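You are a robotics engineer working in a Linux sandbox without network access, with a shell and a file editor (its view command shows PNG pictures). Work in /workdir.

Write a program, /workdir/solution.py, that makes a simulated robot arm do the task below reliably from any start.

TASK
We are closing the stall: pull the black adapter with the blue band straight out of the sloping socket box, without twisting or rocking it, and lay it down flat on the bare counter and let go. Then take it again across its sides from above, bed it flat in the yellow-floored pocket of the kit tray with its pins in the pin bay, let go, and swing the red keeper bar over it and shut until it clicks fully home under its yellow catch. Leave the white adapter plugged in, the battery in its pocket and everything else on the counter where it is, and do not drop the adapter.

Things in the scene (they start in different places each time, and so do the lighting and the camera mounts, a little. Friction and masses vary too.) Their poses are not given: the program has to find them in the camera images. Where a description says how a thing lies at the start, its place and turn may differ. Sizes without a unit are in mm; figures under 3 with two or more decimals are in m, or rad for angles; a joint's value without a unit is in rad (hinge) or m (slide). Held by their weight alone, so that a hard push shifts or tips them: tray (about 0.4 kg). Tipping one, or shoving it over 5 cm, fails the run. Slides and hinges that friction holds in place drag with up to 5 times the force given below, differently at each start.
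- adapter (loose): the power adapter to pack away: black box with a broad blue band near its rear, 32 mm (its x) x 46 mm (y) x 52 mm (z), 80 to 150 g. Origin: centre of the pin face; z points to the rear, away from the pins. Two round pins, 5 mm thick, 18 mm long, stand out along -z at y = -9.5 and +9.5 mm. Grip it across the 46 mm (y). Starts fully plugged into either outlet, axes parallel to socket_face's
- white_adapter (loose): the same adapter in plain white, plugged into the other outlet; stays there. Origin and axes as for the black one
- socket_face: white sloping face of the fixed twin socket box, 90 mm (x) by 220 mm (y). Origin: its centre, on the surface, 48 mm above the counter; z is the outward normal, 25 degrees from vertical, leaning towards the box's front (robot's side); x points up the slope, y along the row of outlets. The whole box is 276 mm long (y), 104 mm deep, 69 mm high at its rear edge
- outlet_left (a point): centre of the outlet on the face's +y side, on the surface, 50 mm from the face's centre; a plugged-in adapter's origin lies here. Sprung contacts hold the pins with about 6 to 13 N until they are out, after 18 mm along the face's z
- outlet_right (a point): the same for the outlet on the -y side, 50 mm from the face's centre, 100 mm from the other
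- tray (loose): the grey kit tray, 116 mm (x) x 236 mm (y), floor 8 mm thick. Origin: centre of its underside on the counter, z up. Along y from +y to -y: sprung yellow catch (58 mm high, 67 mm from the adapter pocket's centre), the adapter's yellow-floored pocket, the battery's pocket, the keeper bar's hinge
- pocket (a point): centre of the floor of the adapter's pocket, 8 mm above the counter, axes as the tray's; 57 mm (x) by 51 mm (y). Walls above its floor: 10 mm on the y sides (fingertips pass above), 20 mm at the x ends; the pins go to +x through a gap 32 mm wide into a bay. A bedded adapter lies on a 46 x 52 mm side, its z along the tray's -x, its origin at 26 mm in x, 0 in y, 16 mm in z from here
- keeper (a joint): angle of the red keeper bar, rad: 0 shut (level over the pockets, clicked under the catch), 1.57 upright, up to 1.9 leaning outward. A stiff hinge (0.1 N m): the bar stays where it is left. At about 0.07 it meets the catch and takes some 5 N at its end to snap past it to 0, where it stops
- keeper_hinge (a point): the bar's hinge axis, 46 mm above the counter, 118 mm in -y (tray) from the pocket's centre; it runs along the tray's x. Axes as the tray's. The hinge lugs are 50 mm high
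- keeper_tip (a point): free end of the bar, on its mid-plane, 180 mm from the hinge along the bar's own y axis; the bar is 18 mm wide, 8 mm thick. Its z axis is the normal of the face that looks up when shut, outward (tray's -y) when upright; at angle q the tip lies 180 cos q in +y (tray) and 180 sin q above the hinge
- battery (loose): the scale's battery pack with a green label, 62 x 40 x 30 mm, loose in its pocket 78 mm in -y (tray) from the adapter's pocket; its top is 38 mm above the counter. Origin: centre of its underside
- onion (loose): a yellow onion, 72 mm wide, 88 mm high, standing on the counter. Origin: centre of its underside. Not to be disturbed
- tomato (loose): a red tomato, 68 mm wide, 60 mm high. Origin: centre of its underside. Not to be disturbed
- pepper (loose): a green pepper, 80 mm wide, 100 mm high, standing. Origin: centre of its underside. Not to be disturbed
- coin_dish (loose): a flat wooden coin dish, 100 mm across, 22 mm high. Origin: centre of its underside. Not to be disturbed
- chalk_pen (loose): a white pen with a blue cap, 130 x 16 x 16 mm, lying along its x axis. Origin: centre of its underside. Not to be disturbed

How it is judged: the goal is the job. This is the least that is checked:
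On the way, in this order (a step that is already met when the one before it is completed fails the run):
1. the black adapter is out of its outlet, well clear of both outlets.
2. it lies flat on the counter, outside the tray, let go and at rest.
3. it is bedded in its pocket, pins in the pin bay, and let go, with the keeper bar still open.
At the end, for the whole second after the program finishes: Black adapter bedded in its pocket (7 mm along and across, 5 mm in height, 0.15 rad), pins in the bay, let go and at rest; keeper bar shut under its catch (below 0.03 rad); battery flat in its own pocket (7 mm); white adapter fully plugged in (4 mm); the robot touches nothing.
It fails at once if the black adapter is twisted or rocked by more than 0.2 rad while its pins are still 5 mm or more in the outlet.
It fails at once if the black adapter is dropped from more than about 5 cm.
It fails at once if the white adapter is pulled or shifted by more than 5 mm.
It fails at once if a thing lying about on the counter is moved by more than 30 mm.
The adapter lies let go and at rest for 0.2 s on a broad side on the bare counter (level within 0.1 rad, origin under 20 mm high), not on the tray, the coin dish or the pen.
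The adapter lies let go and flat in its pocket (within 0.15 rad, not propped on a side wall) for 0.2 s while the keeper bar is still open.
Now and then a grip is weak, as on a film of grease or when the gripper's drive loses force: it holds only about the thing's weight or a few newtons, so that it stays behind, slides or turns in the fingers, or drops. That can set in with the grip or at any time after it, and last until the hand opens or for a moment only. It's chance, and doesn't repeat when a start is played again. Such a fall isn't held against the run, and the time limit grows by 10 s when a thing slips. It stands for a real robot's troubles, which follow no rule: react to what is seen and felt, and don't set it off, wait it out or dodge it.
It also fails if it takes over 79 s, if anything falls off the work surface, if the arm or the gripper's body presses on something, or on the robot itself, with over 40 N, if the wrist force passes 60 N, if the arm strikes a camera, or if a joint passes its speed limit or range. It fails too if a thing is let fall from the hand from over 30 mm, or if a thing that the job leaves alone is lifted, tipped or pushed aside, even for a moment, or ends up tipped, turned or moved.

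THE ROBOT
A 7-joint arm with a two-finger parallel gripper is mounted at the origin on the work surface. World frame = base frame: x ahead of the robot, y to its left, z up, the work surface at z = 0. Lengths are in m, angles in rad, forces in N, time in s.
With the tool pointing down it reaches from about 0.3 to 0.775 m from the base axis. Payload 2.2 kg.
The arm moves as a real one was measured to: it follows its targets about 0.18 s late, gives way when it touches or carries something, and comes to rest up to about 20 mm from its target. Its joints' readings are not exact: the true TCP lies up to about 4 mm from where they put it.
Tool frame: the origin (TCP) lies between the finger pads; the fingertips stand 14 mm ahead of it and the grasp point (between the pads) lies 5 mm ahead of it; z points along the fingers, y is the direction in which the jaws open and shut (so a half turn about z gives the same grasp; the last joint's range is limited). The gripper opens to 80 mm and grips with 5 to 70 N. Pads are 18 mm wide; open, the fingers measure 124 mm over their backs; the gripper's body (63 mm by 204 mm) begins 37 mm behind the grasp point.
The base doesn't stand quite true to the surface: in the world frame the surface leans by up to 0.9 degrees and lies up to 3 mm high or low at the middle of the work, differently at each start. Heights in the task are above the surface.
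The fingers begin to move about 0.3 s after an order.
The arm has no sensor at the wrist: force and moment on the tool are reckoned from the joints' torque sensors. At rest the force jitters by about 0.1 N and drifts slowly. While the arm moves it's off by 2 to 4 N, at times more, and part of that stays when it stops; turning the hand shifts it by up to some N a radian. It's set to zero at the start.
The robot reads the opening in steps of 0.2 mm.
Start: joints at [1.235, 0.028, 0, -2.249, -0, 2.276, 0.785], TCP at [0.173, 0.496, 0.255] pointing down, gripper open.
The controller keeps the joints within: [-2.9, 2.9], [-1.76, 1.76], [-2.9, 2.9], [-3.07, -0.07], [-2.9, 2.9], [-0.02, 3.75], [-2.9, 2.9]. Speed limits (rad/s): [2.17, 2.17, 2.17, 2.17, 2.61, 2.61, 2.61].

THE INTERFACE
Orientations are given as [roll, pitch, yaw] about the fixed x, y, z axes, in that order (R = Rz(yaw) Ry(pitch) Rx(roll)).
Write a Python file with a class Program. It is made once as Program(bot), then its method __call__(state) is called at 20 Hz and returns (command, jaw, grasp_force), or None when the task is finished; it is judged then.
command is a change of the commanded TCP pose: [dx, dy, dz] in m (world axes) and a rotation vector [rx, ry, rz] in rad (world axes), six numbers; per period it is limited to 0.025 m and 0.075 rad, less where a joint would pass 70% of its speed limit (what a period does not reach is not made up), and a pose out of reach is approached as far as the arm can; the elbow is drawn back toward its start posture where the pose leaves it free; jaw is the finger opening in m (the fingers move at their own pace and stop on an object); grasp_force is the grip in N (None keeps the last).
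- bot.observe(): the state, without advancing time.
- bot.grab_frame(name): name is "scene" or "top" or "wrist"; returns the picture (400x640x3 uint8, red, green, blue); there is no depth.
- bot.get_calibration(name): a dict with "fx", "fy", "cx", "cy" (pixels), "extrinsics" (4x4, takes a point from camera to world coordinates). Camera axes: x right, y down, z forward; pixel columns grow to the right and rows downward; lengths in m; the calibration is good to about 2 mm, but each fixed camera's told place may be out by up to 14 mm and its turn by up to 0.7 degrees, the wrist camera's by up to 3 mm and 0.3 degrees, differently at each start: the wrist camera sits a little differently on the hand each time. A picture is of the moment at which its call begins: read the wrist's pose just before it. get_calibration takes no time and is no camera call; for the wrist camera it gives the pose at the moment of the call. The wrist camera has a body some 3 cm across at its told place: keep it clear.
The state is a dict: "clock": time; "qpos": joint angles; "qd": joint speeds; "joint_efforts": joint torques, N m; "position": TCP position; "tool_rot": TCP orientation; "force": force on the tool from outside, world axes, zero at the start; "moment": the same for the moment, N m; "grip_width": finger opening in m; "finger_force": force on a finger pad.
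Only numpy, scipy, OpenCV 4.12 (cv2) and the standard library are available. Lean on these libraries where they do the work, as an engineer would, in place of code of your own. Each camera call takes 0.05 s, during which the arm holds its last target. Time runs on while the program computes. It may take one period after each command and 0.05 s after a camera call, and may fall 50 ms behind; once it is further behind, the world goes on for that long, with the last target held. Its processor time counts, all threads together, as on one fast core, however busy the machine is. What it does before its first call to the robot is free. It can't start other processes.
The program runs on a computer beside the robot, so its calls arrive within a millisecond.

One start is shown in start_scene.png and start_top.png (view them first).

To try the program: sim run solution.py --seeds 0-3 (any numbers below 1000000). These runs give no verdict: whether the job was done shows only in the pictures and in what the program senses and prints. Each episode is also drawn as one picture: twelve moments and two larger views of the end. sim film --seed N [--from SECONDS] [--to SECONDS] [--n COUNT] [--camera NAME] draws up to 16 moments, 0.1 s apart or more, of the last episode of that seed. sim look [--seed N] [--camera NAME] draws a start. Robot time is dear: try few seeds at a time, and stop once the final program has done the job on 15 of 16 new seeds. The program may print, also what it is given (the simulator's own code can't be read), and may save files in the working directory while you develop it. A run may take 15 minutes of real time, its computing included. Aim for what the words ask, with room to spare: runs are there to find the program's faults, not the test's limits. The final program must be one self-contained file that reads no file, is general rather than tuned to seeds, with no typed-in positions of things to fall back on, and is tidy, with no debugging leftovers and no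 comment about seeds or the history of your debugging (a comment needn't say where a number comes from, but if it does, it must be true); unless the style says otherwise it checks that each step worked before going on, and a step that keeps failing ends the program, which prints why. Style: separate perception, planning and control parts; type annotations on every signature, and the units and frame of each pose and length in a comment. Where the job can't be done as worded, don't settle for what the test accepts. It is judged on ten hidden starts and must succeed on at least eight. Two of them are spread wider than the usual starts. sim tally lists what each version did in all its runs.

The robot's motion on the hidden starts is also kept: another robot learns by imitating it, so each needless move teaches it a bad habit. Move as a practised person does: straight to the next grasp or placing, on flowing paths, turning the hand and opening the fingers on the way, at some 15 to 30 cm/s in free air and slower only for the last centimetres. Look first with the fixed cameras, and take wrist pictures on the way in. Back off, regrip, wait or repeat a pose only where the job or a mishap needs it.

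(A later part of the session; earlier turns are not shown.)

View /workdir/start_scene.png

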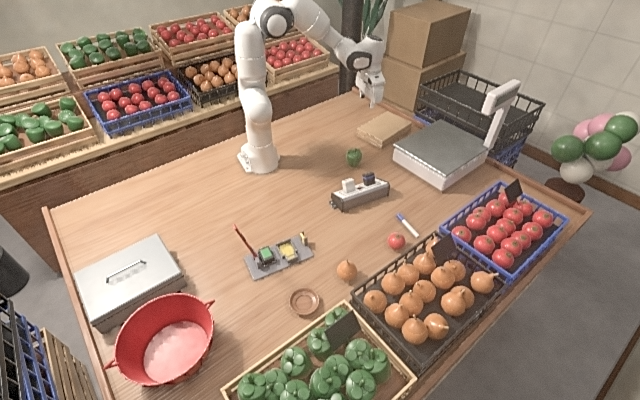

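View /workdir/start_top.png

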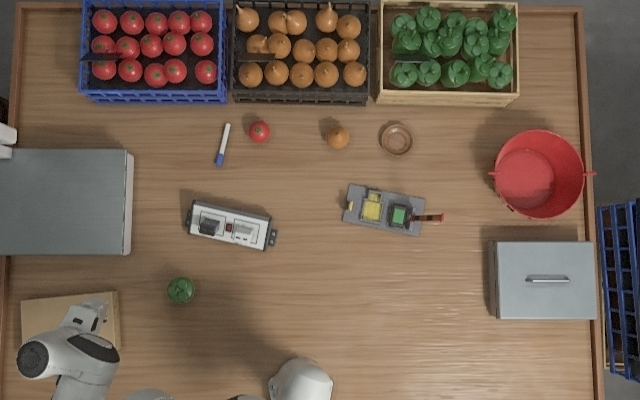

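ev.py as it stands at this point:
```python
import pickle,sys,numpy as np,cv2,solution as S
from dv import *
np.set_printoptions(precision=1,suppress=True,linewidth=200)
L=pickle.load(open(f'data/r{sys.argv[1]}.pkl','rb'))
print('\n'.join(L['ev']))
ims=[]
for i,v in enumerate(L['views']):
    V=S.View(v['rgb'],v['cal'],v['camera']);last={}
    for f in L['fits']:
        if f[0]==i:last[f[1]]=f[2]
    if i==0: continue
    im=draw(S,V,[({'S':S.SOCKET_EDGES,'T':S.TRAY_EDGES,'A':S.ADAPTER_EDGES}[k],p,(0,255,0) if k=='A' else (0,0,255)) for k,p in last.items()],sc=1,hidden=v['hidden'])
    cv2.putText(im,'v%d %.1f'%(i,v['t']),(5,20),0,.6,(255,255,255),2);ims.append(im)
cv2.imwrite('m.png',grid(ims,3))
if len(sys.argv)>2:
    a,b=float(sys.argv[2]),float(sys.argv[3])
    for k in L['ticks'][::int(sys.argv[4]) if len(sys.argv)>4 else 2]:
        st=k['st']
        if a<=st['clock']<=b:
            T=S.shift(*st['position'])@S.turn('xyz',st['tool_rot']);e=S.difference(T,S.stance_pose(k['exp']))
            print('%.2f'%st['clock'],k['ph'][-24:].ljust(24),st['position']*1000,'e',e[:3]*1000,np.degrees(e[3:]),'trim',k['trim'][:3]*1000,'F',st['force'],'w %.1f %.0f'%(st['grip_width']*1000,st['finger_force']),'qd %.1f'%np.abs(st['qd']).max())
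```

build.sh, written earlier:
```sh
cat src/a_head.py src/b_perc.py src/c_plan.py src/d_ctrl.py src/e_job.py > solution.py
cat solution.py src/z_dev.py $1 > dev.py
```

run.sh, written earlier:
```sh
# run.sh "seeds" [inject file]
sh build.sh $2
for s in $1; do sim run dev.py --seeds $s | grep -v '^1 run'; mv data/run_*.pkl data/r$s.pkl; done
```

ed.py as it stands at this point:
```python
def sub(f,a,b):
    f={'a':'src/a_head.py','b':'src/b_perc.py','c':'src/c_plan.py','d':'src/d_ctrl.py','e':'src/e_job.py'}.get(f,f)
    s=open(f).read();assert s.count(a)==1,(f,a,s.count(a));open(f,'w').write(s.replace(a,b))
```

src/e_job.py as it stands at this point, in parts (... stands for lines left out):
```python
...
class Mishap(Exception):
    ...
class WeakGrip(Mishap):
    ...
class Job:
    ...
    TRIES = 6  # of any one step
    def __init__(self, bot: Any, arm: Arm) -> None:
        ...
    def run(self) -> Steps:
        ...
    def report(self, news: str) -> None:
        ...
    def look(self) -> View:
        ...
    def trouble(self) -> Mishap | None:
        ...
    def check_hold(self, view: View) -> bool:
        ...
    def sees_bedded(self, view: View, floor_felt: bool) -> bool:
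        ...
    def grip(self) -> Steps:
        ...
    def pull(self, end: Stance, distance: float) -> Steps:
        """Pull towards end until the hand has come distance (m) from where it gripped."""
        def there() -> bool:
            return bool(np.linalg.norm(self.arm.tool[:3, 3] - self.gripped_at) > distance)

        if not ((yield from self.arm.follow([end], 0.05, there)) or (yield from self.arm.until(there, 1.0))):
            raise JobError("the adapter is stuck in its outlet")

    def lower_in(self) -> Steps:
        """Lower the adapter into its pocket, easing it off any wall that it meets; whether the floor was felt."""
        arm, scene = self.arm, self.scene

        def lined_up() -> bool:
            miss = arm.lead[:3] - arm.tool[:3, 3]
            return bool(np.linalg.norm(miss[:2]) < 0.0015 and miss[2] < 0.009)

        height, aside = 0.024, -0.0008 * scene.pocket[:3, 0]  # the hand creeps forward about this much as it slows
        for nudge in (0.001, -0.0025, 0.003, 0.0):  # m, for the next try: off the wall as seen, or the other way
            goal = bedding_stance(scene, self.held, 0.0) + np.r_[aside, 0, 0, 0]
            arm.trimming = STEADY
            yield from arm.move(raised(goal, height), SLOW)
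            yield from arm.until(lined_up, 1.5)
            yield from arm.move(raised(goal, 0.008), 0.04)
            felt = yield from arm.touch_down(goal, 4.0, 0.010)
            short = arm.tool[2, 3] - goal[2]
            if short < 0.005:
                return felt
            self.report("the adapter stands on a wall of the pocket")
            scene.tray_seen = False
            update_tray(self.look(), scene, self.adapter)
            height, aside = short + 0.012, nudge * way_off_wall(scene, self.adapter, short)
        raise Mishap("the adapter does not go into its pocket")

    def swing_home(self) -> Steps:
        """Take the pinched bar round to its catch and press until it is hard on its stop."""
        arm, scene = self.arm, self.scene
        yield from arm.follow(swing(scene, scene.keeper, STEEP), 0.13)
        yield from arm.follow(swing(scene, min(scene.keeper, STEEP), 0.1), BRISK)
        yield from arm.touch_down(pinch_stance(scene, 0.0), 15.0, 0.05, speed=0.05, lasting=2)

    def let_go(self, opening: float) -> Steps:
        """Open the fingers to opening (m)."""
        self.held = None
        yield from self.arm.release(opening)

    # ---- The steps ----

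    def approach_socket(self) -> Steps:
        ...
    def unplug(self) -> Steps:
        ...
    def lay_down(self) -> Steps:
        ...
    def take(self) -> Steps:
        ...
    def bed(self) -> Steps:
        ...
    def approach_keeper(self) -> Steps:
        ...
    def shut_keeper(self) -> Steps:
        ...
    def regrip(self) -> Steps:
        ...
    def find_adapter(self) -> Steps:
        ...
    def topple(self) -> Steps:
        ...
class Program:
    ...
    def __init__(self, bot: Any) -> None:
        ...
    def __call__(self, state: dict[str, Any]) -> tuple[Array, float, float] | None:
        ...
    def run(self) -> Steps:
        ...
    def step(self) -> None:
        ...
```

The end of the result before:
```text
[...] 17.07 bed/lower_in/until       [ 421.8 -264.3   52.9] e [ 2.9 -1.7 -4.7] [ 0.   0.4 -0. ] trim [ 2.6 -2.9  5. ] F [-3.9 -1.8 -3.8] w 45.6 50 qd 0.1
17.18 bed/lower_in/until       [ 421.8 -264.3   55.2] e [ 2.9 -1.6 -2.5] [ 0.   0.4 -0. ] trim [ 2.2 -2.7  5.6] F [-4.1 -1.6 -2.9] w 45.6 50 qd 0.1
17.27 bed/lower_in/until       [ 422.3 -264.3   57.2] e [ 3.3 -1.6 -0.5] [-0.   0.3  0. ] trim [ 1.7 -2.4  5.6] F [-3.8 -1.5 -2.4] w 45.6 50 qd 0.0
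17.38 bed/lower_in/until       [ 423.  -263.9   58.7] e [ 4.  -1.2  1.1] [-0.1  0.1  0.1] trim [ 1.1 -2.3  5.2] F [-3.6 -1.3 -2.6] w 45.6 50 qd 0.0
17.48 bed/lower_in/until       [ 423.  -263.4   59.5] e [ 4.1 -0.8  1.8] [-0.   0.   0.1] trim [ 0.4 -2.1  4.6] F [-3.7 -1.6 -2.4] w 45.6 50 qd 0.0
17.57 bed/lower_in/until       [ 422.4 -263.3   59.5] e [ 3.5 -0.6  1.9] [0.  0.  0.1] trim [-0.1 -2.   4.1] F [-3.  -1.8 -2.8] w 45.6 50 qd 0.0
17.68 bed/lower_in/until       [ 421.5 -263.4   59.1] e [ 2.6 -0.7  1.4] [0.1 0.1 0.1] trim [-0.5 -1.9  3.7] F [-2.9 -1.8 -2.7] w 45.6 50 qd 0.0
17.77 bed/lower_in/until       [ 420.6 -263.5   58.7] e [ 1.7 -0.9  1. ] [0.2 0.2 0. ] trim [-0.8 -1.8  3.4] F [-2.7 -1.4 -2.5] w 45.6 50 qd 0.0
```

```bash
cd /workdir && python3 ev.py 106 18.2 25 2 | grep "lower_in\|touch\|let_go" | cut -c1-150; python3 ev.py 114 17.8 19.5 2 | grep "lower_in\|touch\|let_go" | cut -c1-150
```

```text
18.28 bed/lower_in/move/follow [ 499.1 -275.1   62.5] e [2.2 2.8 1.1] [ 0.6 -0.5 -0.5] trim [ 6.1 -3.9 -0.2] F [ 1.9 -1.   1.8] w 45.6 50 qd 0.1
18.38 wer_in/touch_down/follow [ 498.6 -275.4   60.4] e [1.6 2.6 0.4] [ 0.6 -0.4 -0.4] trim [ 5.8 -4.3 -0.2] F [ 2.5 -0.8  1.6] w 45.6 50 qd 0.1
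18.48 bed/lower_in/move/follow [ 498.  -276.1   57.5] e [1.  1.9 0.2] [ 0.4 -0.3 -0.3] trim [ 5.7 -4.6 -0.3] F [ 1.5  1.2 11.1] w 45.6 50 qd 0.1
18.63 bed/lower_in/move/follow [ 499.3 -277.4   57.8] e [2.3 0.6 5.9] [ 0.3 -0.6 -0.1] trim [ 5.3 -4.7 -2.3] F [2.3 0.3 5.6] w 45.6 50 qd 0.1
18.73 bed/lower_in/until       [ 499.6 -277.6   58. ] e [ 1.7 -1.5  0.3] [ 0.1 -0.5 -0.2] trim [ 4.9 -4.6 -2.8] F [ 2.6 -0.8  3.6] w 45.6 50 qd 0.1
18.83 bed/lower_in/until       [ 499.6 -277.5   58. ] e [ 2.2 -1.2 -1. ] [-0.1 -0.4 -0.2] trim [ 4.6 -4.4 -2. ] F [ 2.5 -0.2  4.6] w 45.6 50 qd 0.1
18.93 bed/lower_in/until       [ 499.7 -277.6   58.3] e [ 3.5 -0.9 -3.7] [-0.2 -0.3 -0. ] trim [ 4.1 -4.2 -0.9] F [ 3.2 -0.4  2.5] w 45.6 50 qd 0.1
19.03 bed/lower_in/until       [ 499.1 -278.1   58.5] e [ 4.4 -0.9 -7.2] [-0.3 -0.1  0.1] trim [ 3.4 -4.1  1.3] F [ 3.1 -0.8  1.6] w 45.6 50 qd 0.1
19.13 bed/lower_in/until       [ 497.9 -279.    58.9] e [ 4.4 -1.4 -9.7] [-0.3  0.1  0.3] trim [ 2.7 -3.9  4.2] F [ 3.7 -1.1  1.2] w 45.6 50 qd 0.1
19.23 bed/lower_in/until       [ 497.1 -280.    60.1] e [ 4.1 -2.2 -9.6] [-0.3  0.2  0.3] trim [ 2.1 -3.5  7. ] F [ 3.6 -1.  -0.4] w 45.6 50 qd 0.1
19.33 bed/lower_in/until       [ 497.1 -280.7   62.5] e [ 4.2 -3.  -7.4] [-0.3  0.2  0.3] trim [ 1.5 -3.1  9. ] F [ 3.4 -0.7 -0.9] w 45.6 50 qd 0.1
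19.43 bed/lower_in/until       [ 497.4 -281.1   65.6] e [ 4.5 -3.3 -4.2] [-0.2  0.2  0.2] trim [ 0.8 -2.6 10. ] F [ 3.3 -0.8 -1.3] w 45.6 50 qd 0.1
19.53 bed/lower_in/until       [ 497.4 -280.9   68.5] e [ 4.5 -3.1 -1.4] [-0.1  0.1  0.1] trim [ 0.1 -2.1 10.2] F [ 3.3 -1.4 -0.9] w 45.6 50 qd 0.1
19.63 bed/lower_in/until       [ 497.  -280.3   70.4] e [ 4.1 -2.5  0.6] [-0.1  0.   0.1] trim [-0.6 -1.7  9.9] F [ 3.2 -1.7 -1.1] w 45.6 50 qd 0.1
19.73 bed/lower_in/until       [ 496.2 -279.6   71.2] e [ 3.3 -1.8  1.4] [-0. -0.  0.] trim [-1.1 -1.4  9.5] F [ 3.1 -2.2 -0.7] w 45.6 50 qd 0.0
19.83 bed/lower_in/until       [ 495.4 -278.9   71.2] e [ 2.5 -1.1  1.4] [0.1 0.  0. ] trim [-1.5 -1.2  9.1] F [ 3.7 -2.7 -0.2] w 45.6 50 qd 0.0
19.93 bed/lower_in/until       [ 494.7 -278.4   70.9] e [ 1.8 -0.6  1. ] [0.1 0.1 0. ] trim [-1.7 -1.1  8.8] F [ 3.8 -2.2  0.3] w 45.6 50 qd 0.0
20.03 bed/lower_in/move/follow [ 494.2 -278.1   70.5] e [ 1.3 -0.4  0.7] [0.2 0.1 0. ] trim [-1.9 -1.1  8.6] F [ 4.2 -2.1  0.3] w 45.6 50 qd 0.0
20.13 bed/lower_in/move/follow [ 494.  -278.1   70.3] e [ 1.  -0.3  0.4] [0.2 0.2 0. ] trim [-2.1 -1.   8.5] F [ 4.2 -2.4  0.5] w 45.6 50 qd 0.0
20.23 bed/lower_in/move/follow [ 493.8 -278.1   70.2] e [ 0.9 -0.3  0.4] [0.2 0.2 0. ] trim [-2.2 -1.   8.4] F [ 4.3 -2.4  0.5] w 45.6 50 qd 0.0
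20.33 bed/lower_in/move/follow [ 493.4 -277.9   69.9] e [ 0.5 -0.1  0.4] [0.2 0.2 0. ] trim [-2.3 -1.   8.3] F [ 4.5 -2.3  0.7] w 45.6 50 qd 0.0
20.43 bed/lower_in/move/follow [ 492.1 -277.1   68.8] e [-0.8  0.6  0.7] [0.4 0.4 0. ] trim [-2.2 -1.1  8.1] F [ 4.3 -2.2  1. ] w 45.6 50 qd 0.0
20.53 bed/lower_in/move/follow [ 490.5 -276.2   67.3] e [-2.4  1.6  1.8] [ 0.4  0.4 -0. ] trim [-1.8 -1.3  7.5] F [ 4.3 -1.9  1. ] w 45.6 50 qd 0.1
20.63 wer_in/touch_down/follow [ 489.8 -276.    65.6] e [-3.1  1.8  3.8] [ 0.4  0.3 -0. ] trim [-1.3 -1.6  6.3] F [ 4.6 -1.9  0.9] w 45.6 50 qd 0.1
20.73 wer_in/touch_down/follow [ 489.9 -276.6   63.2] e [-3.   1.2  5.3] [ 0.3  0.1 -0.1] trim [-0.9 -1.8  4.6] F [ 4.3 -2.1  1.4] w 45.6 50 qd 0.1
20.83 wer_in/touch_down/follow [ 489.9 -277.2   59.6] e [-3.   0.5  5.7] [ 0.2 -0.1 -0.1] trim [-0.4 -1.9  3. ] F [ 3.9 -0.9  1.5] w 45.6 50 qd 0.1
21.03 bed/lower_in/move/follow [ 490.9 -277.9   57.5] e [-2.1 -0.2 10.8] [-0.  -0.5 -0.2] trim [ 0.  -1.9 -0.1] F [2.1 0.4 6.2] w 45.6 50 qd 0.0
21.13 bed/lower_in/until       [ 490.9 -278.1   57.6] e [-2.  -0.3 11. ] [-0.1 -0.5 -0.2] trim [ 0.2 -1.8 -2.7] F [3.3 0.  3. ] w 45.6 50 qd 0.0
21.23 bed/lower_in/until       [ 490.9 -278.    57.6] e [ 1.1 -0.6 -0.4] [-0.2 -0.5 -0.1] trim [ 0.1 -1.7 -1.7] F [ 3.5 -0.2  2.7] w 45.6 50 qd 0.0
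21.33 bed/lower_in/until       [ 491.1 -277.9   57.9] e [ 0.9 -0.4 -2.4] [-0.3 -0.4  0. ] trim [-0.1 -1.6 -0.9] F [ 3.5 -0.9 -0.2] w 45.6 50 qd 0.1
21.43 bed/lower_in/until       [ 491.5 -277.7   58.4] e [ 0.7  0.  -5.5] [-0.4 -0.4  0.1] trim [-0.2 -1.6  0.7] F [ 3.9 -0.7 -1.3] w 45.6 50 qd 0.0
21.53 bed/lower_in/until       [ 491.6 -277.2   59.4] e [ 0.2  0.7 -7.8] [-0.4 -0.4  0.1] trim [-0.2 -1.7  3.1] F [ 3.8 -1.  -1.9] w 45.6 50 qd 0.1
21.63 bed/lower_in/move/follow [ 491.6 -276.8   61.1] e [-0.1  1.1 -7.8] [-0.3 -0.2  0.1] trim [-0.2 -1.9  5.3] F [ 3.5 -0.5 -2.6] w 45.6 50 qd 0.1
21.73 bed/lower_in/move/follow [ 491.6 -276.8   63.5] e [-0.1  1.1 -5.9] [-0.3 -0.2  0.1] trim [-0.2 -2.1  6.9] F [ 3.3 -0.8 -3.2] w 45.6 50 qd 0.1
21.83 bed/lower_in/move/follow [ 491.7 -277.1   66. ] e [-0.   0.8 -3.3] [-0.2 -0.2  0.1] trim [-0.2 -2.2  7.7] F [ 2.7  0.  -2.6] w 45.6 50 qd 0.1
21.93 bed/lower_in/move/follow [ 491.6 -277.5   67.8] e [-0.1  0.4 -1.2] [-0.2 -0.1  0.1] trim [-0.2 -2.3  7.8] F [ 2.4  0.1 -2.7] w 45.6 50 qd 0.0
22.03 bed/lower_in/move/follow [ 491.3 -277.9   68. ] e [-0.4  0.1  0.3] [-0.1 -0.1  0. ] trim [-0.1 -2.3  7.6] F [ 2.3  0.3 -2.7] w 45.6 50 qd 0.0
22.13 bed/lower_in/move/follow [ 491.1 -278.    67.7] e [-0.6 -0.   2.7] [-0.1 -0.1 -0. ] trim [-0.  -2.3  6.7] F [ 2.3  0.1 -2.3] w 45.6 50 qd 0.0
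22.23 wer_in/touch_down/follow [ 490.5 -277.8   66.4] e [-1.2  0.1  5.1] [ 0.1 -0.  -0.1] trim [ 0.2 -2.3  5.1] F [ 3.2 -0.3 -1. ] w 45.6 50 qd 0.0
22.33 wer_in/touch_down/follow [ 489.2 -277.4   63.5] e [-2.5  0.6  6.1] [ 0.2  0.2 -0.1] trim [ 0.5 -2.4  3.3] F [ 3.5 -1.3  0.2] w 45.6 50 qd 0.1
22.43 wer_in/touch_down/follow [ 488.  -277.    59.1] e [-3.7  1.   5.7] [ 0.3  0.3 -0.1] trim [ 1.1 -2.5  1.6] F [ 3.5 -1.2 -0.3] w 45.6 50 qd 0.1
22.58 bed/lower_in/move/follow [ 489.3 -277.5   57.3] e [-2.4  0.4  9.3] [ 0.1 -0.  -0.1] trim [ 1.6 -2.6 -1. ] F [ 0.7 -0.   7.2] w 45.6 50 qd 0.0
22.68 bed/lower_in/until       [ 489.4 -277.7   57.5] e [-2.4  0.2 11. ] [ 0.1 -0.  -0.1] trim [ 1.8 -2.6 -3.7] F [ 2.3 -0.2  3.2] w 45.6 50 qd 0.0
22.78 bed/lower_in/until       [ 489.4 -277.7   57.5] e [ 1.  -0.7 -0. ] [ 0.1 -0.  -0. ] trim [ 1.7 -2.5 -2.9] F [ 1.9 -0.6  2.8] w 45.6 50 qd 0.0
22.88 bed/lower_in/until       [ 490.  -277.6   57.8] e [ 0.2 -0.5 -1.6] [-0. -0. -0.] trim [ 1.6 -2.4 -2.3] F [ 1.8 -0.9 -1.5] w 45.6 50 qd 0.0
22.98 bed/lower_in/until       [ 492.4 -277.2   59. ] e [ 0.1 -0.  -3.6] [-0.1 -0.2 -0.1] trim [ 1.7 -2.4 -1.3] F [ 1.3 -1.4 -2.5] w 45.6 50 qd 0.1
23.08 bed/lower_in/until       [ 495.3 -277.2   60.8] e [ 0.3  0.1 -5.2] [-0.2 -0.4 -0.2] trim [ 1.6 -2.4  0.3] F [ 1.8 -1.6 -2.1] w 45.6 50 qd 0.1
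23.18 bed/lower_in/move/follow [ 496.9 -277.4   62.1] e [ 0.3  0.  -6.1] [-0.1 -0.3 -0.2] trim [ 1.5 -2.5  2.1] F [ 1.6 -1.3 -2.6] w 45.6 50 qd 0.1
23.28 bed/lower_in/move/follow [ 497.4 -277.5   62.8] e [ 0.3 -0.1 -6.1] [-0.1 -0.2 -0.3] trim [ 1.5 -2.4  3.8] F [ 1.6 -1.4 -2.5] w 45.6 50 qd 0.0
23.38 bed/lower_in/move/follow [ 497.6 -277.5   63.4] e [ 0.3 -0.1 -5.5] [-0.1 -0.2 -0.2] trim [ 1.4 -2.4  5.3] F [ 1.6 -1.5 -2.3] w 45.6 50 qd 0.0
23.48 bed/lower_in/move/follow [ 497.5 -277.4   63.8] e [ 0.3  0.  -4.3] [-0.1 -0.1 -0.2] trim [ 1.4 -2.4  6.5] F [ 2.  -1.7 -2.4] w 45.6 50 qd 0.0
23.58 bed/lower_in/move/follow [ 497.4 -277.2   63.7] e [ 0.2  0.2 -2.4] [-0.1 -0.  -0.1] trim [ 1.4 -2.5  7. ] F [ 2.2 -1.9 -2.1] w 45.6 50 qd 0.0
23.68 wer_in/touch_down/follow [ 497.4 -277.    63.6] e [0.2 0.4 0.7] [-0.1  0.  -0.1] trim [ 1.3 -2.5  6.6] F [ 2.1 -2.  -1.6] w 45.6 50 qd 0.0
23.78 wer_in/touch_down/follow [ 497.2 -276.6   62.8] e [-0.   0.8  3.9] [-0.   0.1 -0.1] trim [ 1.3 -2.6  5.3] F [ 2.4 -2.2 -0.8] w 45.6 50 qd 0.0
23.88 wer_in/touch_down/follow [ 496.2 -276.1   60.6] e [-1.   1.3  5.6] [ 0.1  0.3 -0.1] trim [ 1.5 -2.9  3.6] F [ 2.8 -3.   0.5] w 45.6 50 qd 0.1
23.98 wer_in/touch_down/follow [ 494.7 -275.9   56.7] e [-2.5  1.6  5.7] [ 0.3  0.5 -0.1] trim [ 1.8 -3.1  2. ] F [ 3.1 -1.9  0.7] w 45.6 50 qd 0.1
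24.08 wer_in/touch_down/follow [ 493.6 -276.    51.7] e [-3.6  1.4  4.4] [ 0.3  0.5 -0.2] trim [ 2.4 -3.3  0.8] F [ 2.7 -2.3  1.2] w 45.6 50 qd 0.1
24.18 wer_in/touch_down/follow [ 492.9 -276.1   46.4] e [-4.3  1.3  2.5] [ 0.3  0.5 -0.2] trim [ 3.1 -3.5  0.2] F [ 1.9 -2.6  0.1] w 45.6 50 qd 0.1
24.28 wer_in/touch_down/follow [ 493.  -276.2   41.8] e [-4.2  1.3  0.6] [ 0.2  0.4 -0.2] trim [ 3.7 -3.7  0.1] F [ 2.6 -2.9  0.2] w 45.6 50 qd 0.1
24.38 bed/let_go/release/until [ 493.7 -276.3   38.2] e [-3.5  1.2 -0.4] [ 0.2  0.4 -0.2] trim [ 4.  -3.8  0.2] F [-0.8 -2.4 10.8] w 45.6 50 qd 0.1
24.48 bed/let_go/release/until [ 495.3 -277.    38.4] e [-1.9  0.5  2.3] [ 0.1  0.1 -0.2] trim [ 4.  -3.8  0.2] F [ 1.7 -3.8  1.5] w 45.6 50 qd 0.0
24.58 bed/let_go/release/until [ 495.3 -277.    38.4] e [ 1.6 -0.8  0.2] [ 0.1  0.1 -0.2] trim [ 4.  -3.8  0.2] F [ 1.6 -3.4  1.2] w 45.6 50 qd 0.0
24.68 bed/let_go/release/until [ 495.3 -277.    38.4] e [ 1.6 -0.8  0.2] [ 0.1  0.1 -0.1] trim [ 4.  -3.8  0.2] F [ 1.7 -3.6  1. ] w 45.6 50 qd 0.0
17.88 bed/lower_in/move/follow [ 420.  -263.6   58.4] e [ 1.1 -1.   0.7] [0.2 0.2 0. ] trim [-1.  -1.7  3.2] F [-2.9 -1.4 -2.1] w 45.6 50 qd 0.0
17.98 bed/lower_in/move/follow [ 419.8 -263.5   58.2] e [ 0.9 -0.9  0.5] [ 0.2  0.2 -0. ] trim [-1.1 -1.5  3.1] F [-3.2 -1.5 -2.2] w 45.6 50 qd 0.0
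18.07 bed/lower_in/move/follow [ 419.4 -263.2   57.9] e [ 0.5 -0.5  0.4] [ 0.2  0.3 -0. ] trim [-1.2 -1.4  3. ] F [-2.9 -1.7 -1.6] w 45.6 50 qd 0.0
18.18 wer_in/touch_down/follow [ 418.5 -262.3   57.1] e [-0.5  0.3  0.4] [ 0.3  0.4 -0. ] trim [-1.1 -1.5  2.8] F [-3.2 -1.8 -1.6] w 45.6 50 qd 0.0
18.27 wer_in/touch_down/follow [ 417.2 -261.6   56.2] e [-1.7  1.   1.4] [ 0.4  0.4 -0.1] trim [-0.9 -1.6  2.4] F [-2.8 -2.  -1.2] w 45.6 50 qd 0.1
18.38 wer_in/touch_down/follow [ 416.5 -261.4   55.2] e [-2.4  1.2  3.7] [ 0.3  0.2 -0.1] trim [-0.5 -1.8  1.2] F [-2.8 -2.2 -1.4] w 45.6 50 qd 0.1
18.48 wer_in/touch_down/follow [ 416.9 -261.8   53.5] e [-2.1  0.8  5.8] [ 0.2 -0.1 -0.1] trim [-0.1 -2.  -0.6] F [-3.4 -2.  -0.6] w 45.6 50 qd 0.1
18.57 wer_in/touch_down/follow [ 417.1 -262.    50.7] e [-1.8  0.6  6.6] [ 0.  -0.3 -0.1] trim [ 0.1 -2.1 -2.6] F [-3.6 -1.3 -0.4] w 45.6 50 qd 0.1
18.68 wer_in/touch_down/follow [ 416.8 -261.7   46.7] e [-2.2  0.9  5.7] [-0.  -0.4 -0.1] trim [ 0.4 -2.2 -4.2] F [-3.6 -1.3  0.1] w 45.6 50 qd 0.1
18.77 wer_in/touch_down/follow [ 416.  -261.2   42.2] e [-3.   1.4  3.9] [-0.  -0.4 -0.1] trim [ 0.9 -2.4 -5.2] F [-2.7 -2.2  0.4] w 45.6 50 qd 0.1
18.88 ower_in/touch_down/until [ 416.  -261.2   38.3] e [-3.   1.5  2.6] [-0.1 -0.5 -0.1] trim [ 1.4 -2.6 -5.8] F [-3.1 -2.5  0.1] w 45.6 50 qd 0.1
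18.98 bed/let_go/release/until [ 416.1 -261.4   35.5] e [-2.8  1.3  2.3] [-0.2 -0.5 -0.1] trim [ 1.6 -2.7 -6.1] F [-5.9  0.6 13.7] w 45.6 50 qd 0.0
19.07 bed/let_go/release/until [ 416.8 -261.7   35.7] e [-2.1  1.   4.9] [-0.2 -0.6 -0.1] trim [ 1.6 -2.7 -6.1] F [-5.  -0.2  6. ] w 45.6 50 qd 0.0
19.18 bed/let_go/release/until [ 416.9 -261.7   35.7] e [ 0.7 -0.3  0.2] [-0.2 -0.6 -0. ] trim [ 1.6 -2.7 -6.1] F [-4.7 -0.6  6.3] w 45.6 50 qd 0.0
19.27 bed/let_go/release/until [ 416.9 -261.7   35.7] e [ 0.7 -0.3  0.2] [-0.3 -0.5 -0. ] trim [ 1.6 -2.7 -6.1] F [-4.8 -0.7  6.5] w 45.6 50 qd 0.0
```

```bash
cd /workdir && cat > e3.py <<'E'
import re
s=open('src/e_job.py').read()
a=s.index('    def lower_in(');b=s.index('    def swing_home(')
s=s[:a]+'''    def lower_in(self) -> Steps:
        """Lower the adapter into its pocket, sliding it off any wall that it meets; whether the floor was felt."""
        arm, scene = self.arm, self.scene
        goal = bedding_stance(scene, self.held, 0.0)
        goal[:3] -= 0.0008 * scene.pocket[:3, 0]  # the hand creeps forward by about this much as it slows
        arm.trimming = STEADY
        yield from arm.move(raised(goal, 0.024), SLOW)
        yield from arm.until(lambda: np.linalg.norm(arm.tool[:2, 3] - arm.lead[:2]) < 0.0015, 1.5)
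        yield from arm.move(raised(goal, 0.008), 0.04)
        for overshoot in (0.001, 0.002, 0.003, None):
            felt = yield from arm.touch_down(goal, 4.0, 0.010)
            short = arm.tool[2, 3] - goal[2]
            if short < 0.005:
                return felt
            if overshoot is not None:
                self.report("the adapter stands on a wall of the pocket")
                goal = yield from self.slide_off_wall(short, overshoot)
        raise Mishap("the adapter does not go into its pocket")

    def slide_off_wall(self, height: float, overshoot: float) -> Steps:
        """Slide the adapter, height (m) above its bed and leaning lightly on a wall, towards the pocket's middle
        and at most overshoot (m) past it, until it sinks. Returns the stance that beds it."""
        arm, scene = self.arm, self.scene
        scene.tray_seen = False
        update_tray(self.look(), scene, self.adapter)
        goal = bedding_stance(scene, self.held, 0.0)
        past = goal + np.r_[overshoot * way_off_wall(scene, self.adapter, height), 0, 0, 0]
        on_wall = arm.tool[2, 3]
        arm.trimming = LEVEL
        yield from arm.move(np.r_[past[:2], on_wall - 0.003, past[3:]], CREEP)
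        yield from arm.until(lambda: arm.tool[2, 3] < on_wall - 0.001, 1.5)
        arm.trimming = STEADY
        return goal

'''+s[b:]
open('src/e_job.py','w').write(s)
E
python3 e3.py; sh build.sh; sh run.sh 106 i_a.py; python3 ev.py 106 14.5 24 2 | grep "lower_in\|touch\|let_go\|slide\|update_tray\|bedded" | cut -c1-150
```

```text
seed 106: ran (28.25 s, 0.45 s of it while the program computed)
  peaks (forces smoothed over 0.04 s; joint_speed as a share of its limit): {'wrist_N': 24.26, 'joint_speed': 0.6}
  printed:
    15.1 s: the adapter stands on a wall of the pocket
    17.3 s: the adapter stands on a wall of the pocket
    Done: the adapter is packed and the keeper bar is shut.
seed 106 drawn, picture: /workdir/pics/film_74_106.png
13.41 v8 update_tray 47ms True sup 0.78 n 176 [ 494.5 -279.8    4.6] [-0.   0.   5.7]
13.87 v9 update_tray 12ms True sup 0.74 n 141 [ 495.3 -278.9    4.7] [-0.1  0.1  5.7]
14.27 v10 update_tray 11ms True sup 0.75 n 120 [ 495.9 -278.3    4.9] [-0.3  0.2  5.7]
15.12 v11 update_tray 41ms True sup 0.81 n 86 [ 496.1 -277.8    5.2] [-0.3  0.2  5.8]
17.27 v12 update_tray 50ms True sup 0.77 n 99 [ 494.6 -277.6    5.1] [-0.2  0.3  6.2]
20.07 v13 update_tray 57ms True sup 0.84 n 142 [ 493.6 -278.8    4.9] [-0.3  0.3  6.3]
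20.07 v13 bedded_adapter 27ms sup 0.77 n 74 [ 493.9 -280.1   20.9] zaxis [-0.993 -0.118  0.016]
26.70 v14 update_tray 49ms True sup 0.89 n 82 [ 496.8 -280.     5.5] [-0.3  0.3  5.9]
14.57 bed/lower_in/until       [ 495.7 -278.2   60.3] e [1.3 0.7 0.2] [ 0.3 -0.3 -0.2] trim [ 7.2 -3.3 -0.4] F [ 1.5 -2.8  0.5] w 45.6 50 qd 0.1
14.67 bed/lower_in/move/follow [ 497.5 -276.9   60.1] e [2.1 1.5 0.6] [ 0.5 -0.4 -0.4] trim [ 6.9 -3.5 -0.6] F [ 1.5 -2.9  0.5] w 45.6 50 qd 0.1
14.77 bed/lower_in/move/follow [ 499.3 -275.4   60.2] e [2.6 2.4 1.3] [ 0.6 -0.5 -0.5] trim [ 6.5 -3.9 -1. ] F [ 2.3 -3.7 -0. ] w 45.6 50 qd 0.1
14.87 bed/lower_in/move/follow [ 500.  -274.7   59.9] e [2.4 2.6 1.5] [ 0.6 -0.4 -0.5] trim [ 6.1 -4.3 -1.5] F [ 2.9 -3.9  0.2] w 45.6 50 qd 0.1
14.97 bed/lower_in/move/follow [ 499.7 -274.9   58.6] e [1.7 2.3 1.1] [ 0.5 -0.3 -0.4] trim [ 5.8 -4.7 -1.8] F [ 3.3 -2.9  0.6] w 45.6 50 qd 0.1
15.07 wer_in/touch_down/follow [ 498.8 -275.5   56. ] e [0.9 1.7 0.5] [ 0.4 -0.2 -0.3] trim [ 5.7 -4.9 -1.9] F [ 3.4 -3.2  0.3] w 45.6 50 qd 0.1
15.42 _in/slide_off_wall/until [ 500.  -277.4   54.3] e [ 1.8 -1.5  0.2] [ 0.1 -0.4 -0.1] trim [ 4.1 -4.4 -1.9] F [ 2.2 -1.2  4.8] w 45.6 50 qd 0.1
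15.52 _in/slide_off_wall/until [ 500.  -277.5   54.3] e [ 2.4 -1.2  0.6] [ 0.1 -0.4 -0.1] trim [ 3.4 -4.1 -1.9] F [ 3.  -0.8  4.7] w 45.6 50 qd 0.1
15.62 _in/slide_off_wall/until [ 499.9 -277.7   54.2] e [ 3.5 -0.9  1.3] [ 0.1 -0.5 -0.1] trim [ 2.3 -3.9 -1.9] F [ 3.3 -0.8  4.8] w 45.6 50 qd 0.1
15.72 _in/slide_off_wall/until [ 499.5 -278.7   54.2] e [ 4.5 -1.4  2.1] [ 0.1 -0.5 -0. ] trim [ 0.9 -3.5 -1.9] F [ 3.4 -0.6  4.4] w 45.6 50 qd 0.1
15.82 _in/slide_off_wall/until [ 498.9 -280.2   54.1] e [ 4.8 -2.4  2.6] [ 0.1 -0.6  0. ] trim [-0.4 -2.7 -1.9] F [ 3.5 -0.3  3.9] w 45.6 50 qd 0.1
15.92 _in/slide_off_wall/until [ 498.4 -281.3   54. ] e [ 4.7 -3.3  2.7] [ 0.1 -0.6  0.1] trim [-1.8 -1.7 -1.9] F [ 3.5 -0.   3.8] w 45.6 50 qd 0.1
16.02 _in/slide_off_wall/until [ 498.3 -281.6   53.9] e [ 4.6 -3.6  2.7] [ 0.  -0.7  0.2] trim [-3.1 -0.6 -1.9] F [ 3.7 -0.3  4.4] w 45.6 50 qd 0.0
16.12 _in/slide_off_wall/until [ 498.3 -281.4   53.8] e [ 4.6 -3.5  2.6] [-0.  -0.7  0.2] trim [-4.4  0.3 -1.9] F [ 4.2 -1.   4. ] w 45.6 50 qd 0.0
16.22 _in/slide_off_wall/until [ 498.  -281.2   53.7] e [ 4.4 -3.3  2.5] [-0.2 -0.8  0.1] trim [-5.6  1.3 -1.9] F [ 4.6 -1.7  4.3] w 45.6 50 qd 0.0
16.32 _in/slide_off_wall/until [ 497.  -280.6   53.4] e [ 3.3 -2.7  2.1] [-0.2 -0.8  0.2] trim [-6.5  2.  -1.9] F [ 4.6 -2.6  0.5] w 45.6 50 qd 0.1
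16.42 wer_in/touch_down/follow [ 492.8 -278.1   50. ] e [-0.9 -0.1 -1.2] [ 0.1 -0.3  0.2] trim [-6.3  2.  -1.8] F [ 4.5 -3.5  0.1] w 45.6 50 qd 0.1
16.52 wer_in/touch_down/follow [ 490.3 -275.7   47.6] e [-3.4  2.3 -3.6] [ 0.2 -0.1  0.2] trim [-5.8  1.6 -0.5] F [ 4.9 -3.6  0.7] w 45.6 50 qd 0.0
16.62 wer_in/touch_down/follow [ 490.2 -274.4   47. ] e [-3.5  3.6 -4.1] [ 0.2 -0.   0.2] trim [-5.2  1.   0.7] F [ 3.8 -3.5  0.9] w 45.6 50 qd 0.1
16.72 wer_in/touch_down/follow [ 490.2 -274.2   47. ] e [-3.5  3.7 -3.7] [0.1 0.  0.2] trim [-4.7  0.5  1.7] F [ 3.7 -3.6  0.6] w 45.6 50 qd 0.0
16.82 wer_in/touch_down/follow [ 490.2 -274.3   46.9] e [-3.6  3.7 -2.5] [0.1 0.  0.1] trim [-4.1 -0.1  2.4] F [ 4.4 -3.8  0.5] w 45.6 50 qd 0.0
16.92 wer_in/touch_down/follow [ 490.2 -274.2   46.8] e [-3.8  3.7 -0.6] [0.1 0.  0.1] trim [-3.5 -0.7  2.4] F [ 4.4 -3.5  0.6] w 45.6 50 qd 0.0
17.02 wer_in/touch_down/follow [ 490.2 -274.2   46.7] e [-3.9  3.7  1.7] [ 0.1 -0.   0.1] trim [-2.9 -1.2  1.8] F [ 3.8 -3.3  0.7] w 45.6 50 qd 0.0
17.12 wer_in/touch_down/follow [ 490.2 -274.5   46.2] e [-4.   3.4  3.7] [ 0.1 -0.1 -0. ] trim [-2.3 -1.8  0.6] F [ 3.8 -2.8  1. ] w 45.6 50 qd 0.0
17.22 wer_in/touch_down/follow [ 490.2 -274.9   44.6] e [-4.1  3.   4.6] [ 0.1 -0.2 -0.1] trim [-1.7 -2.2 -0.8] F [ 4.3 -1.7  2.3] w 45.6 50 qd 0.1
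17.62 _in/slide_off_wall/until [ 490.5 -275.2   44.4] e [-0.   0.   0.1] [ 0.  -0.3 -0.1] trim [ 0.5 -3.6 -0.8] F [ 3.2 -1.3  5.2] w 45.6 50 qd 0.0
17.72 _in/slide_off_wall/until [ 490.5 -275.3   44.4] e [-0.4  0.5  0.6] [-0.  -0.3 -0. ] trim [ 0.6 -3.8 -0.8] F [ 4.1 -2.4  2.4] w 45.6 50 qd 0.0
17.82 _in/slide_off_wall/until [ 490.  -276.1   43.9] e [-1.7  0.9  0.8] [-0.1 -0.2 -0. ] trim [ 1.3 -4.1 -0.8] F [ 4.7 -1.3  1. ] w 45.6 50 qd 0.1
17.92 wer_in/touch_down/follow [ 489.9 -276.5   43.3] e [-2.6  1.8  1. ] [-0.1 -0.2 -0. ] trim [ 1.8 -4.5 -1. ] F [ 4.2 -1.6  0.9] w 45.6 50 qd 0.0
18.02 wer_in/touch_down/follow [ 490.  -277.    42.5] e [-3.2  2.2  0.8] [-0.1 -0.2 -0. ] trim [ 2.2 -4.8 -1.3] F [ 3.9 -0.9  0.9] w 45.6 50 qd 0.0
18.12 wer_in/touch_down/follow [ 490.1 -277.5   41.6] e [-3.3  2.1  0.2] [-0.  -0.1  0. ] trim [ 2.8 -5.1 -1.3] F [ 3.9 -0.6  1.4] w 45.6 50 qd 0.0
18.22 wer_in/touch_down/follow [ 490.2 -277.9   40.7] e [-3.3  1.7 -0.4] [-0.  -0.1  0.1] trim [ 3.3 -5.4 -1.1] F [ 3.4 -0.6  1.4] w 45.6 50 qd 0.0
18.32 wer_in/touch_down/follow [ 490.3 -278.    39.5] e [-3.1  1.4 -0.9] [ 0.  -0.   0.1] trim [ 3.8 -5.6 -0.9] F [ 3.1 -0.3  1.4] w 45.6 50 qd 0.0
18.42 wer_in/touch_down/follow [ 490.4 -277.8   37.9] e [-3.   1.1 -0.9] [0.1 0.1 0.2] trim [ 4.2 -5.7 -0.6] F [ 3.3 -0.5  1.4] w 45.6 50 qd 0.0
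18.52 wer_in/touch_down/follow [ 490.5 -277.5   36. ] e [-2.8  0.8 -0.6] [0.1 0.2 0.2] trim [ 4.7 -5.9 -0.5] F [ 3.6 -0.8  1.2] w 45.6 50 qd 0.1
18.62 ower_in/touch_down/until [ 491.1 -277.6   34.7] e [-2.2  0.4  0.6] [0.2 0.2 0.3] trim [ 5.  -5.9 -0.7] F [ 2.7 -0.9  3.6] w 45.6 50 qd 0.0
18.72 bed/let_go/release/until [ 492.3 -278.    34.6] e [-0.9 -0.3  3. ] [0.1 0.1 0.2] trim [ 5.1 -5.9 -1.1] F [ 1.8 -1.2  5.8] w 45.6 50 qd 0.0
18.82 bed/let_go/release/until [ 493.4 -278.5   34.7] e [ 0.1 -0.8  5.4] [ 0.  -0.1  0.2] trim [ 5.1 -5.9 -1.1] F [ 2.1 -0.9  3.7] w 45.6 50 qd 0.0
18.92 bed/let_go/release/until [ 493.3 -278.7   34.7] e [ 1.  -0.7  0. ] [ 0.  -0.1  0.1] trim [ 5.1 -5.9 -1.1] F [ 2.5 -0.7  3.2] w 45.6 50 qd 0.0
19.02 bed/let_go/release/until [ 493.3 -278.8   34.6] e [ 1.  -0.7  0. ] [ 0.  -0.1  0.1] trim [ 5.1 -5.9 -1.1] F [ 2.4 -0.7  3.6] w 45.6 50 qd 0.0
```

```bash
cd /workdir && cat > e4.py <<'E'
from ed import sub
sub('e','''        on_wall = arm.tool[2, 3]
        arm.trimming = LEVEL
''','''        on_wall, descending = arm.tool[2, 3], arm.trim.copy()
        arm.trimming = LEVEL
''')
sub('e','''on_wall - 0.001, 1.5)
        arm.trimming = STEADY
''','''on_wall - 0.001, 1.5)
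        arm.trim, arm.trimming = descending, STEADY  # the trim built up against the wall's friction would overshoot
''')
E
python3 e4.py; sh build.sh; (echo "_OFF=(-0.0035,-0.004)"; cat inj3.py) > i_b.py; sh run.sh 106 i_a.py; python3 ev.py 106 15 24 3 | grep "lower_in\|touch\|slide\|update_tray\|bedded" | cut -c1-150;  sh run.sh 114 i_b.py; python3 ev.py 114 15 24 3 | grep "lower_in\|touch\|slide\|update_tray\|bedded" | cut -c1-150
```

```text
seed 106: ran (26.98 s, 0.43 s of it while the program computed)
  peaks (forces smoothed over 0.04 s; joint_speed as a share of its limit): {'wrist_N': 24.07, 'joint_speed': 0.6}
  printed:
    15.1 s: the adapter stands on a wall of the pocket
    Done: the adapter is packed and the keeper bar is shut.
seed 106 drawn, picture: /workdir/pics/film_75_106.png
13.42 v8 update_tray 43ms True sup 0.78 n 174 [ 494.5 -279.8    4.7] [0.  0.  5.7]
13.87 v9 update_tray 15ms True sup 0.76 n 145 [ 495.3 -279.     4.6] [-0.1  0.1  5.7]
14.27 v10 update_tray 15ms True sup 0.73 n 119 [ 495.9 -278.3    5. ] [-0.3  0.2  5.7]
15.12 v11 update_tray 47ms True sup 0.84 n 91 [ 496.  -277.9    5.2] [-0.3  0.3  5.8]
18.77 v12 update_tray 47ms True sup 0.84 n 143 [ 495.2 -278.6    4.9] [-0.4  0.3  5.9]
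18.77 v12 bedded_adapter 19ms sup 0.76 n 73 [ 494.8 -280.3   20.9] zaxis [-0.995 -0.1    0.019]
25.43 v13 update_tray 50ms True sup 0.90 n 79 [ 498.4 -280.9    5.5] [-0.4  0.3  5.5]
15.37 _in/slide_off_wall/until [ 499.8 -277.7   54.5] e [ 1.6 -1.9  0.3] [ 0.2 -0.5 -0.1] trim [ 4.7 -4.6 -1.5] F [ 2.3 -1.3  3.2] w 45.6 50 qd 0.1
15.52 _in/slide_off_wall/until [ 499.8 -277.7   54.5] e [ 2.4 -1.5  0.7] [ 0.  -0.3 -0. ] trim [ 3.8 -3.9 -1.5] F [ 2.6 -0.9  4.7] w 45.6 50 qd 0.0
15.67 _in/slide_off_wall/until [ 499.7 -278.    54.4] e [ 4.2 -0.9  1.9] [ 0.1 -0.4  0. ] trim [ 2.  -3.6 -1.5] F [ 3.3 -0.7  4.6] w 45.6 50 qd 0.1
15.82 _in/slide_off_wall/until [ 499.  -279.9   54.3] e [ 5.  -2.1  2.7] [ 0.1 -0.5  0.1] trim [-0.1 -2.7 -1.5] F [ 3.3 -0.3  3.9] w 45.6 50 qd 0.1
15.97 _in/slide_off_wall/until [ 498.3 -281.5   54.1] e [ 4.7 -3.5  2.8] [ 0.  -0.5  0.2] trim [-2.1 -1.2 -1.5] F [ 3.4 -0.2  3.8] w 45.6 50 qd 0.1
16.12 _in/slide_off_wall/until [ 498.1 -281.6   54. ] e [ 4.6 -3.5  2.7] [-0.1 -0.6  0.3] trim [-4.1  0.3 -1.5] F [ 4.2 -0.9  3.7] w 45.6 50 qd 0.0
16.27 _in/slide_off_wall/until [ 497.5 -281.1   53.7] e [ 3.9 -3.1  2.4] [-0.2 -0.7  0.3] trim [-5.9  1.7 -1.5] F [ 4.3 -2.2  3.7] w 45.6 50 qd 0.1
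16.42 wer_in/touch_down/follow [ 492.1 -277.7   49.4] e [-1.5  0.3 -1.9] [ 0.1 -0.1  0.3] trim [ 2.8 -3.1 -1.2] F [ 4.8 -3.7 -0.1] w 45.6 50 qd 0.1
16.57 wer_in/touch_down/follow [ 491.8 -276.7   48.2] e [-1.8  1.3 -3. ] [0.2 0.  0.2] trim [ 2.8 -3.2  0.3] F [ 4.2 -4.   1.3] w 45.6 50 qd 0.0
16.72 wer_in/touch_down/follow [ 491.8 -276.5   48. ] e [-1.9  1.5 -2.2] [0.1 0.1 0.1] trim [ 3.3 -3.6  1.2] F [ 3.9 -3.8  0.7] w 45.6 50 qd 0.0
16.87 wer_in/touch_down/follow [ 491.6 -276.1   47.3] e [-2.2  1.9 -0.1] [0.2 0.2 0. ] trim [ 3.7 -4.   1.3] F [ 4.1 -3.9  0.7] w 45.6 50 qd 0.0
17.02 wer_in/touch_down/follow [ 492.  -275.8   46.1] e [-2.1  2.2  2.3] [ 0.2  0.1 -0. ] trim [ 4.2 -4.5  0.3] F [ 2.9 -3.1  1. ] w 45.6 50 qd 0.1
17.17 wer_in/touch_down/follow [ 492.7 -276.5   43.2] e [-1.6  1.5  3.1] [ 0.1 -0.1 -0.1] trim [ 4.6 -4.9 -1.1] F [ 2.8 -1.9  1. ] w 45.6 50 qd 0.1
17.32 wer_in/touch_down/follow [ 492.8 -277.5   38.2] e [-1.6  0.5  1.9] [ 0.1 -0.1 -0.1] trim [ 5.  -5.  -1.9] F [ 3.1 -1.4  0.9] w 45.6 50 qd 0.1
seed 114: ran (27.95 s, 0.4 s of it while the program computed)
  peaks (forces smoothed over 0.04 s; joint_speed as a share of its limit): {'wrist_N': 25.91, 'joint_speed': 0.64}
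  printed:
    16.0 s: the adapter stands on a wall of the pocket
    Done: the adapter is packed and the keeper bar is shut.
seed 114 drawn, picture: /workdir/pics/film_76_114.png
13.47 v8 update_tray 56ms True sup 0.83 n 154 [ 418.6 -265.5    6.4] [-0.3  0.2  9.9]
13.83 v9 update_tray 15ms True sup 0.64 n 115 [ 419.3 -264.8    6.2] [-0.3  0.2  9.8]
14.18 v10 update_tray 11ms True sup 0.74 n 120 [ 419.7 -264.4    6.2] [-0.6  0.4  9.9]
16.03 v11 update_tray 40ms True sup 0.79 n 129 [ 420.1 -264.     6.4] [-0.8  0.5  9.9]
19.03 v12 update_tray 50ms True sup 0.84 n 144 [ 419.6 -264.6    6.5] [-0.9  0.5  9.8]
19.03 v12 bedded_adapter 15ms sup 0.88 n 84 [ 420.  -266.5   22.8] zaxis [-0.986 -0.169  0.01 ]
26.40 v13 update_tray 52ms True sup 0.81 n 52 [ 422.3 -271.5    6.8] [-0.9  0.5 10.4]
15.13 bed/lower_in/until       [ 417.1 -267.5   59.2] e [1.8 1.2 0.1] [ 0.3 -0.2  0.6] trim [ 5.5 -4.6 -5.9] F [-0.3 -2.1 -1.3] w 45.6 50 qd 0.1
15.28 bed/lower_in/until       [ 417.1 -267.2   58.7] e [ 1.8  1.4 -0.4] [ 0.2 -0.1  0.5] trim [ 5.1 -4.9 -5.7] F [-0.6 -2.8 -1.6] w 45.6 50 qd 0.1
15.43 bed/lower_in/until       [ 416.8 -267.6   58.5] e [ 1.5  1.  -0.6] [0.1 0.  0.3] trim [ 4.8 -5.2 -5.4] F [-0.8 -2.9 -1.6] w 45.6 50 qd 0.1
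15.58 bed/lower_in/move/follow [ 416.4 -268.2   58.3] e [ 1.2  0.4 -0.8] [0.1 0.1 0.1] trim [ 4.5 -5.3 -5.1] F [-0.4 -2.7 -2. ] w 45.6 50 qd 0.1
15.73 bed/lower_in/move/follow [ 416.2 -268.6   58.1] e [ 0.9  0.  -1. ] [0.  0.1 0.1] trim [ 4.3 -5.3 -4.7] F [-0.6 -2.8 -2.2] w 45.6 50 qd 0.1
15.88 bed/lower_in/move/follow [ 415.9 -268.6   57.5] e [ 0.6  0.1 -0.7] [0.1 0.1 0. ] trim [ 4.1 -5.3 -4.4] F [-0.5 -2.6 -2.1] w 45.6 50 qd 0.1
16.38 _in/slide_off_wall/until [ 416.6 -269.2   55. ] e [ 0.7 -0.8  0.5] [-0.1 -0.2 -0.1] trim [ 3.2 -4.4 -4.3] F [-1.6 -3.1  1.7] w 45.6 50 qd 0.1
16.53 _in/slide_off_wall/until [ 417.6 -267.3   54.6] e [ 0.3 -0.4  0.9] [-0.  -0.1 -0.3] trim [ 3.  -4.2 -4.3] F [-1.8 -2.7 -1.8] w 45.6 50 qd 0.1
16.68 wer_in/touch_down/follow [ 418.3 -264.1   52.7] e [-0.6  0.9  0.2] [ 0.1  0.1 -0.5] trim [ 4.  -5.3 -4.5] F [-2.5 -2.9 -2.5] w 45.6 50 qd 0.1
16.83 wer_in/touch_down/follow [ 418.9 -262.7   51.8] e [-0.9  1.4 -0. ] [ 0.1  0.2 -0.4] trim [ 4.  -5.4 -4.4] F [-2.7 -2.4 -2.3] w 45.6 50 qd 0.0
16.98 wer_in/touch_down/follow [ 419.6 -262.8   51.8] e [-0.3  1.1  0.6] [ 0.   0.  -0.2] trim [ 4.2 -5.7 -4.7] F [-3.2 -1.7 -2.4] w 45.6 50 qd 0.1
17.13 wer_in/touch_down/follow [ 419.5 -263.7   50.2] e [-0.3  0.2  1.2] [-0.1 -0.2 -0.2] trim [ 4.2 -5.8 -5.2] F [-3.2 -1.4 -1.5] w 45.6 50 qd 0.1
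17.28 wer_in/touch_down/follow [ 418.4 -264.4   46.5] e [-1.2 -0.4  1. ] [-0.1 -0.2 -0.2] trim [ 4.5 -5.7 -5.7] F [-3.4 -1.1 -0.2] w 45.6 50 qd 0.1
17.43 wer_in/touch_down/follow [ 417.9 -264.5   42. ] e [-1.5 -0.5  0.2] [-0.  -0.1 -0.1] trim [ 4.8 -5.6 -5.8] F [-3.3 -1.3 -0.6] w 45.6 50 qd 0.1
17.58 wer_in/touch_down/follow [ 418.1 -264.4   37.7] e [-1.1 -0.3 -0.3] [-0.  -0.1 -0. ] trim [ 5.1 -5.5 -5.6] F [-2.5 -1.9 -1.3] w 45.6 50 qd 0.1
```

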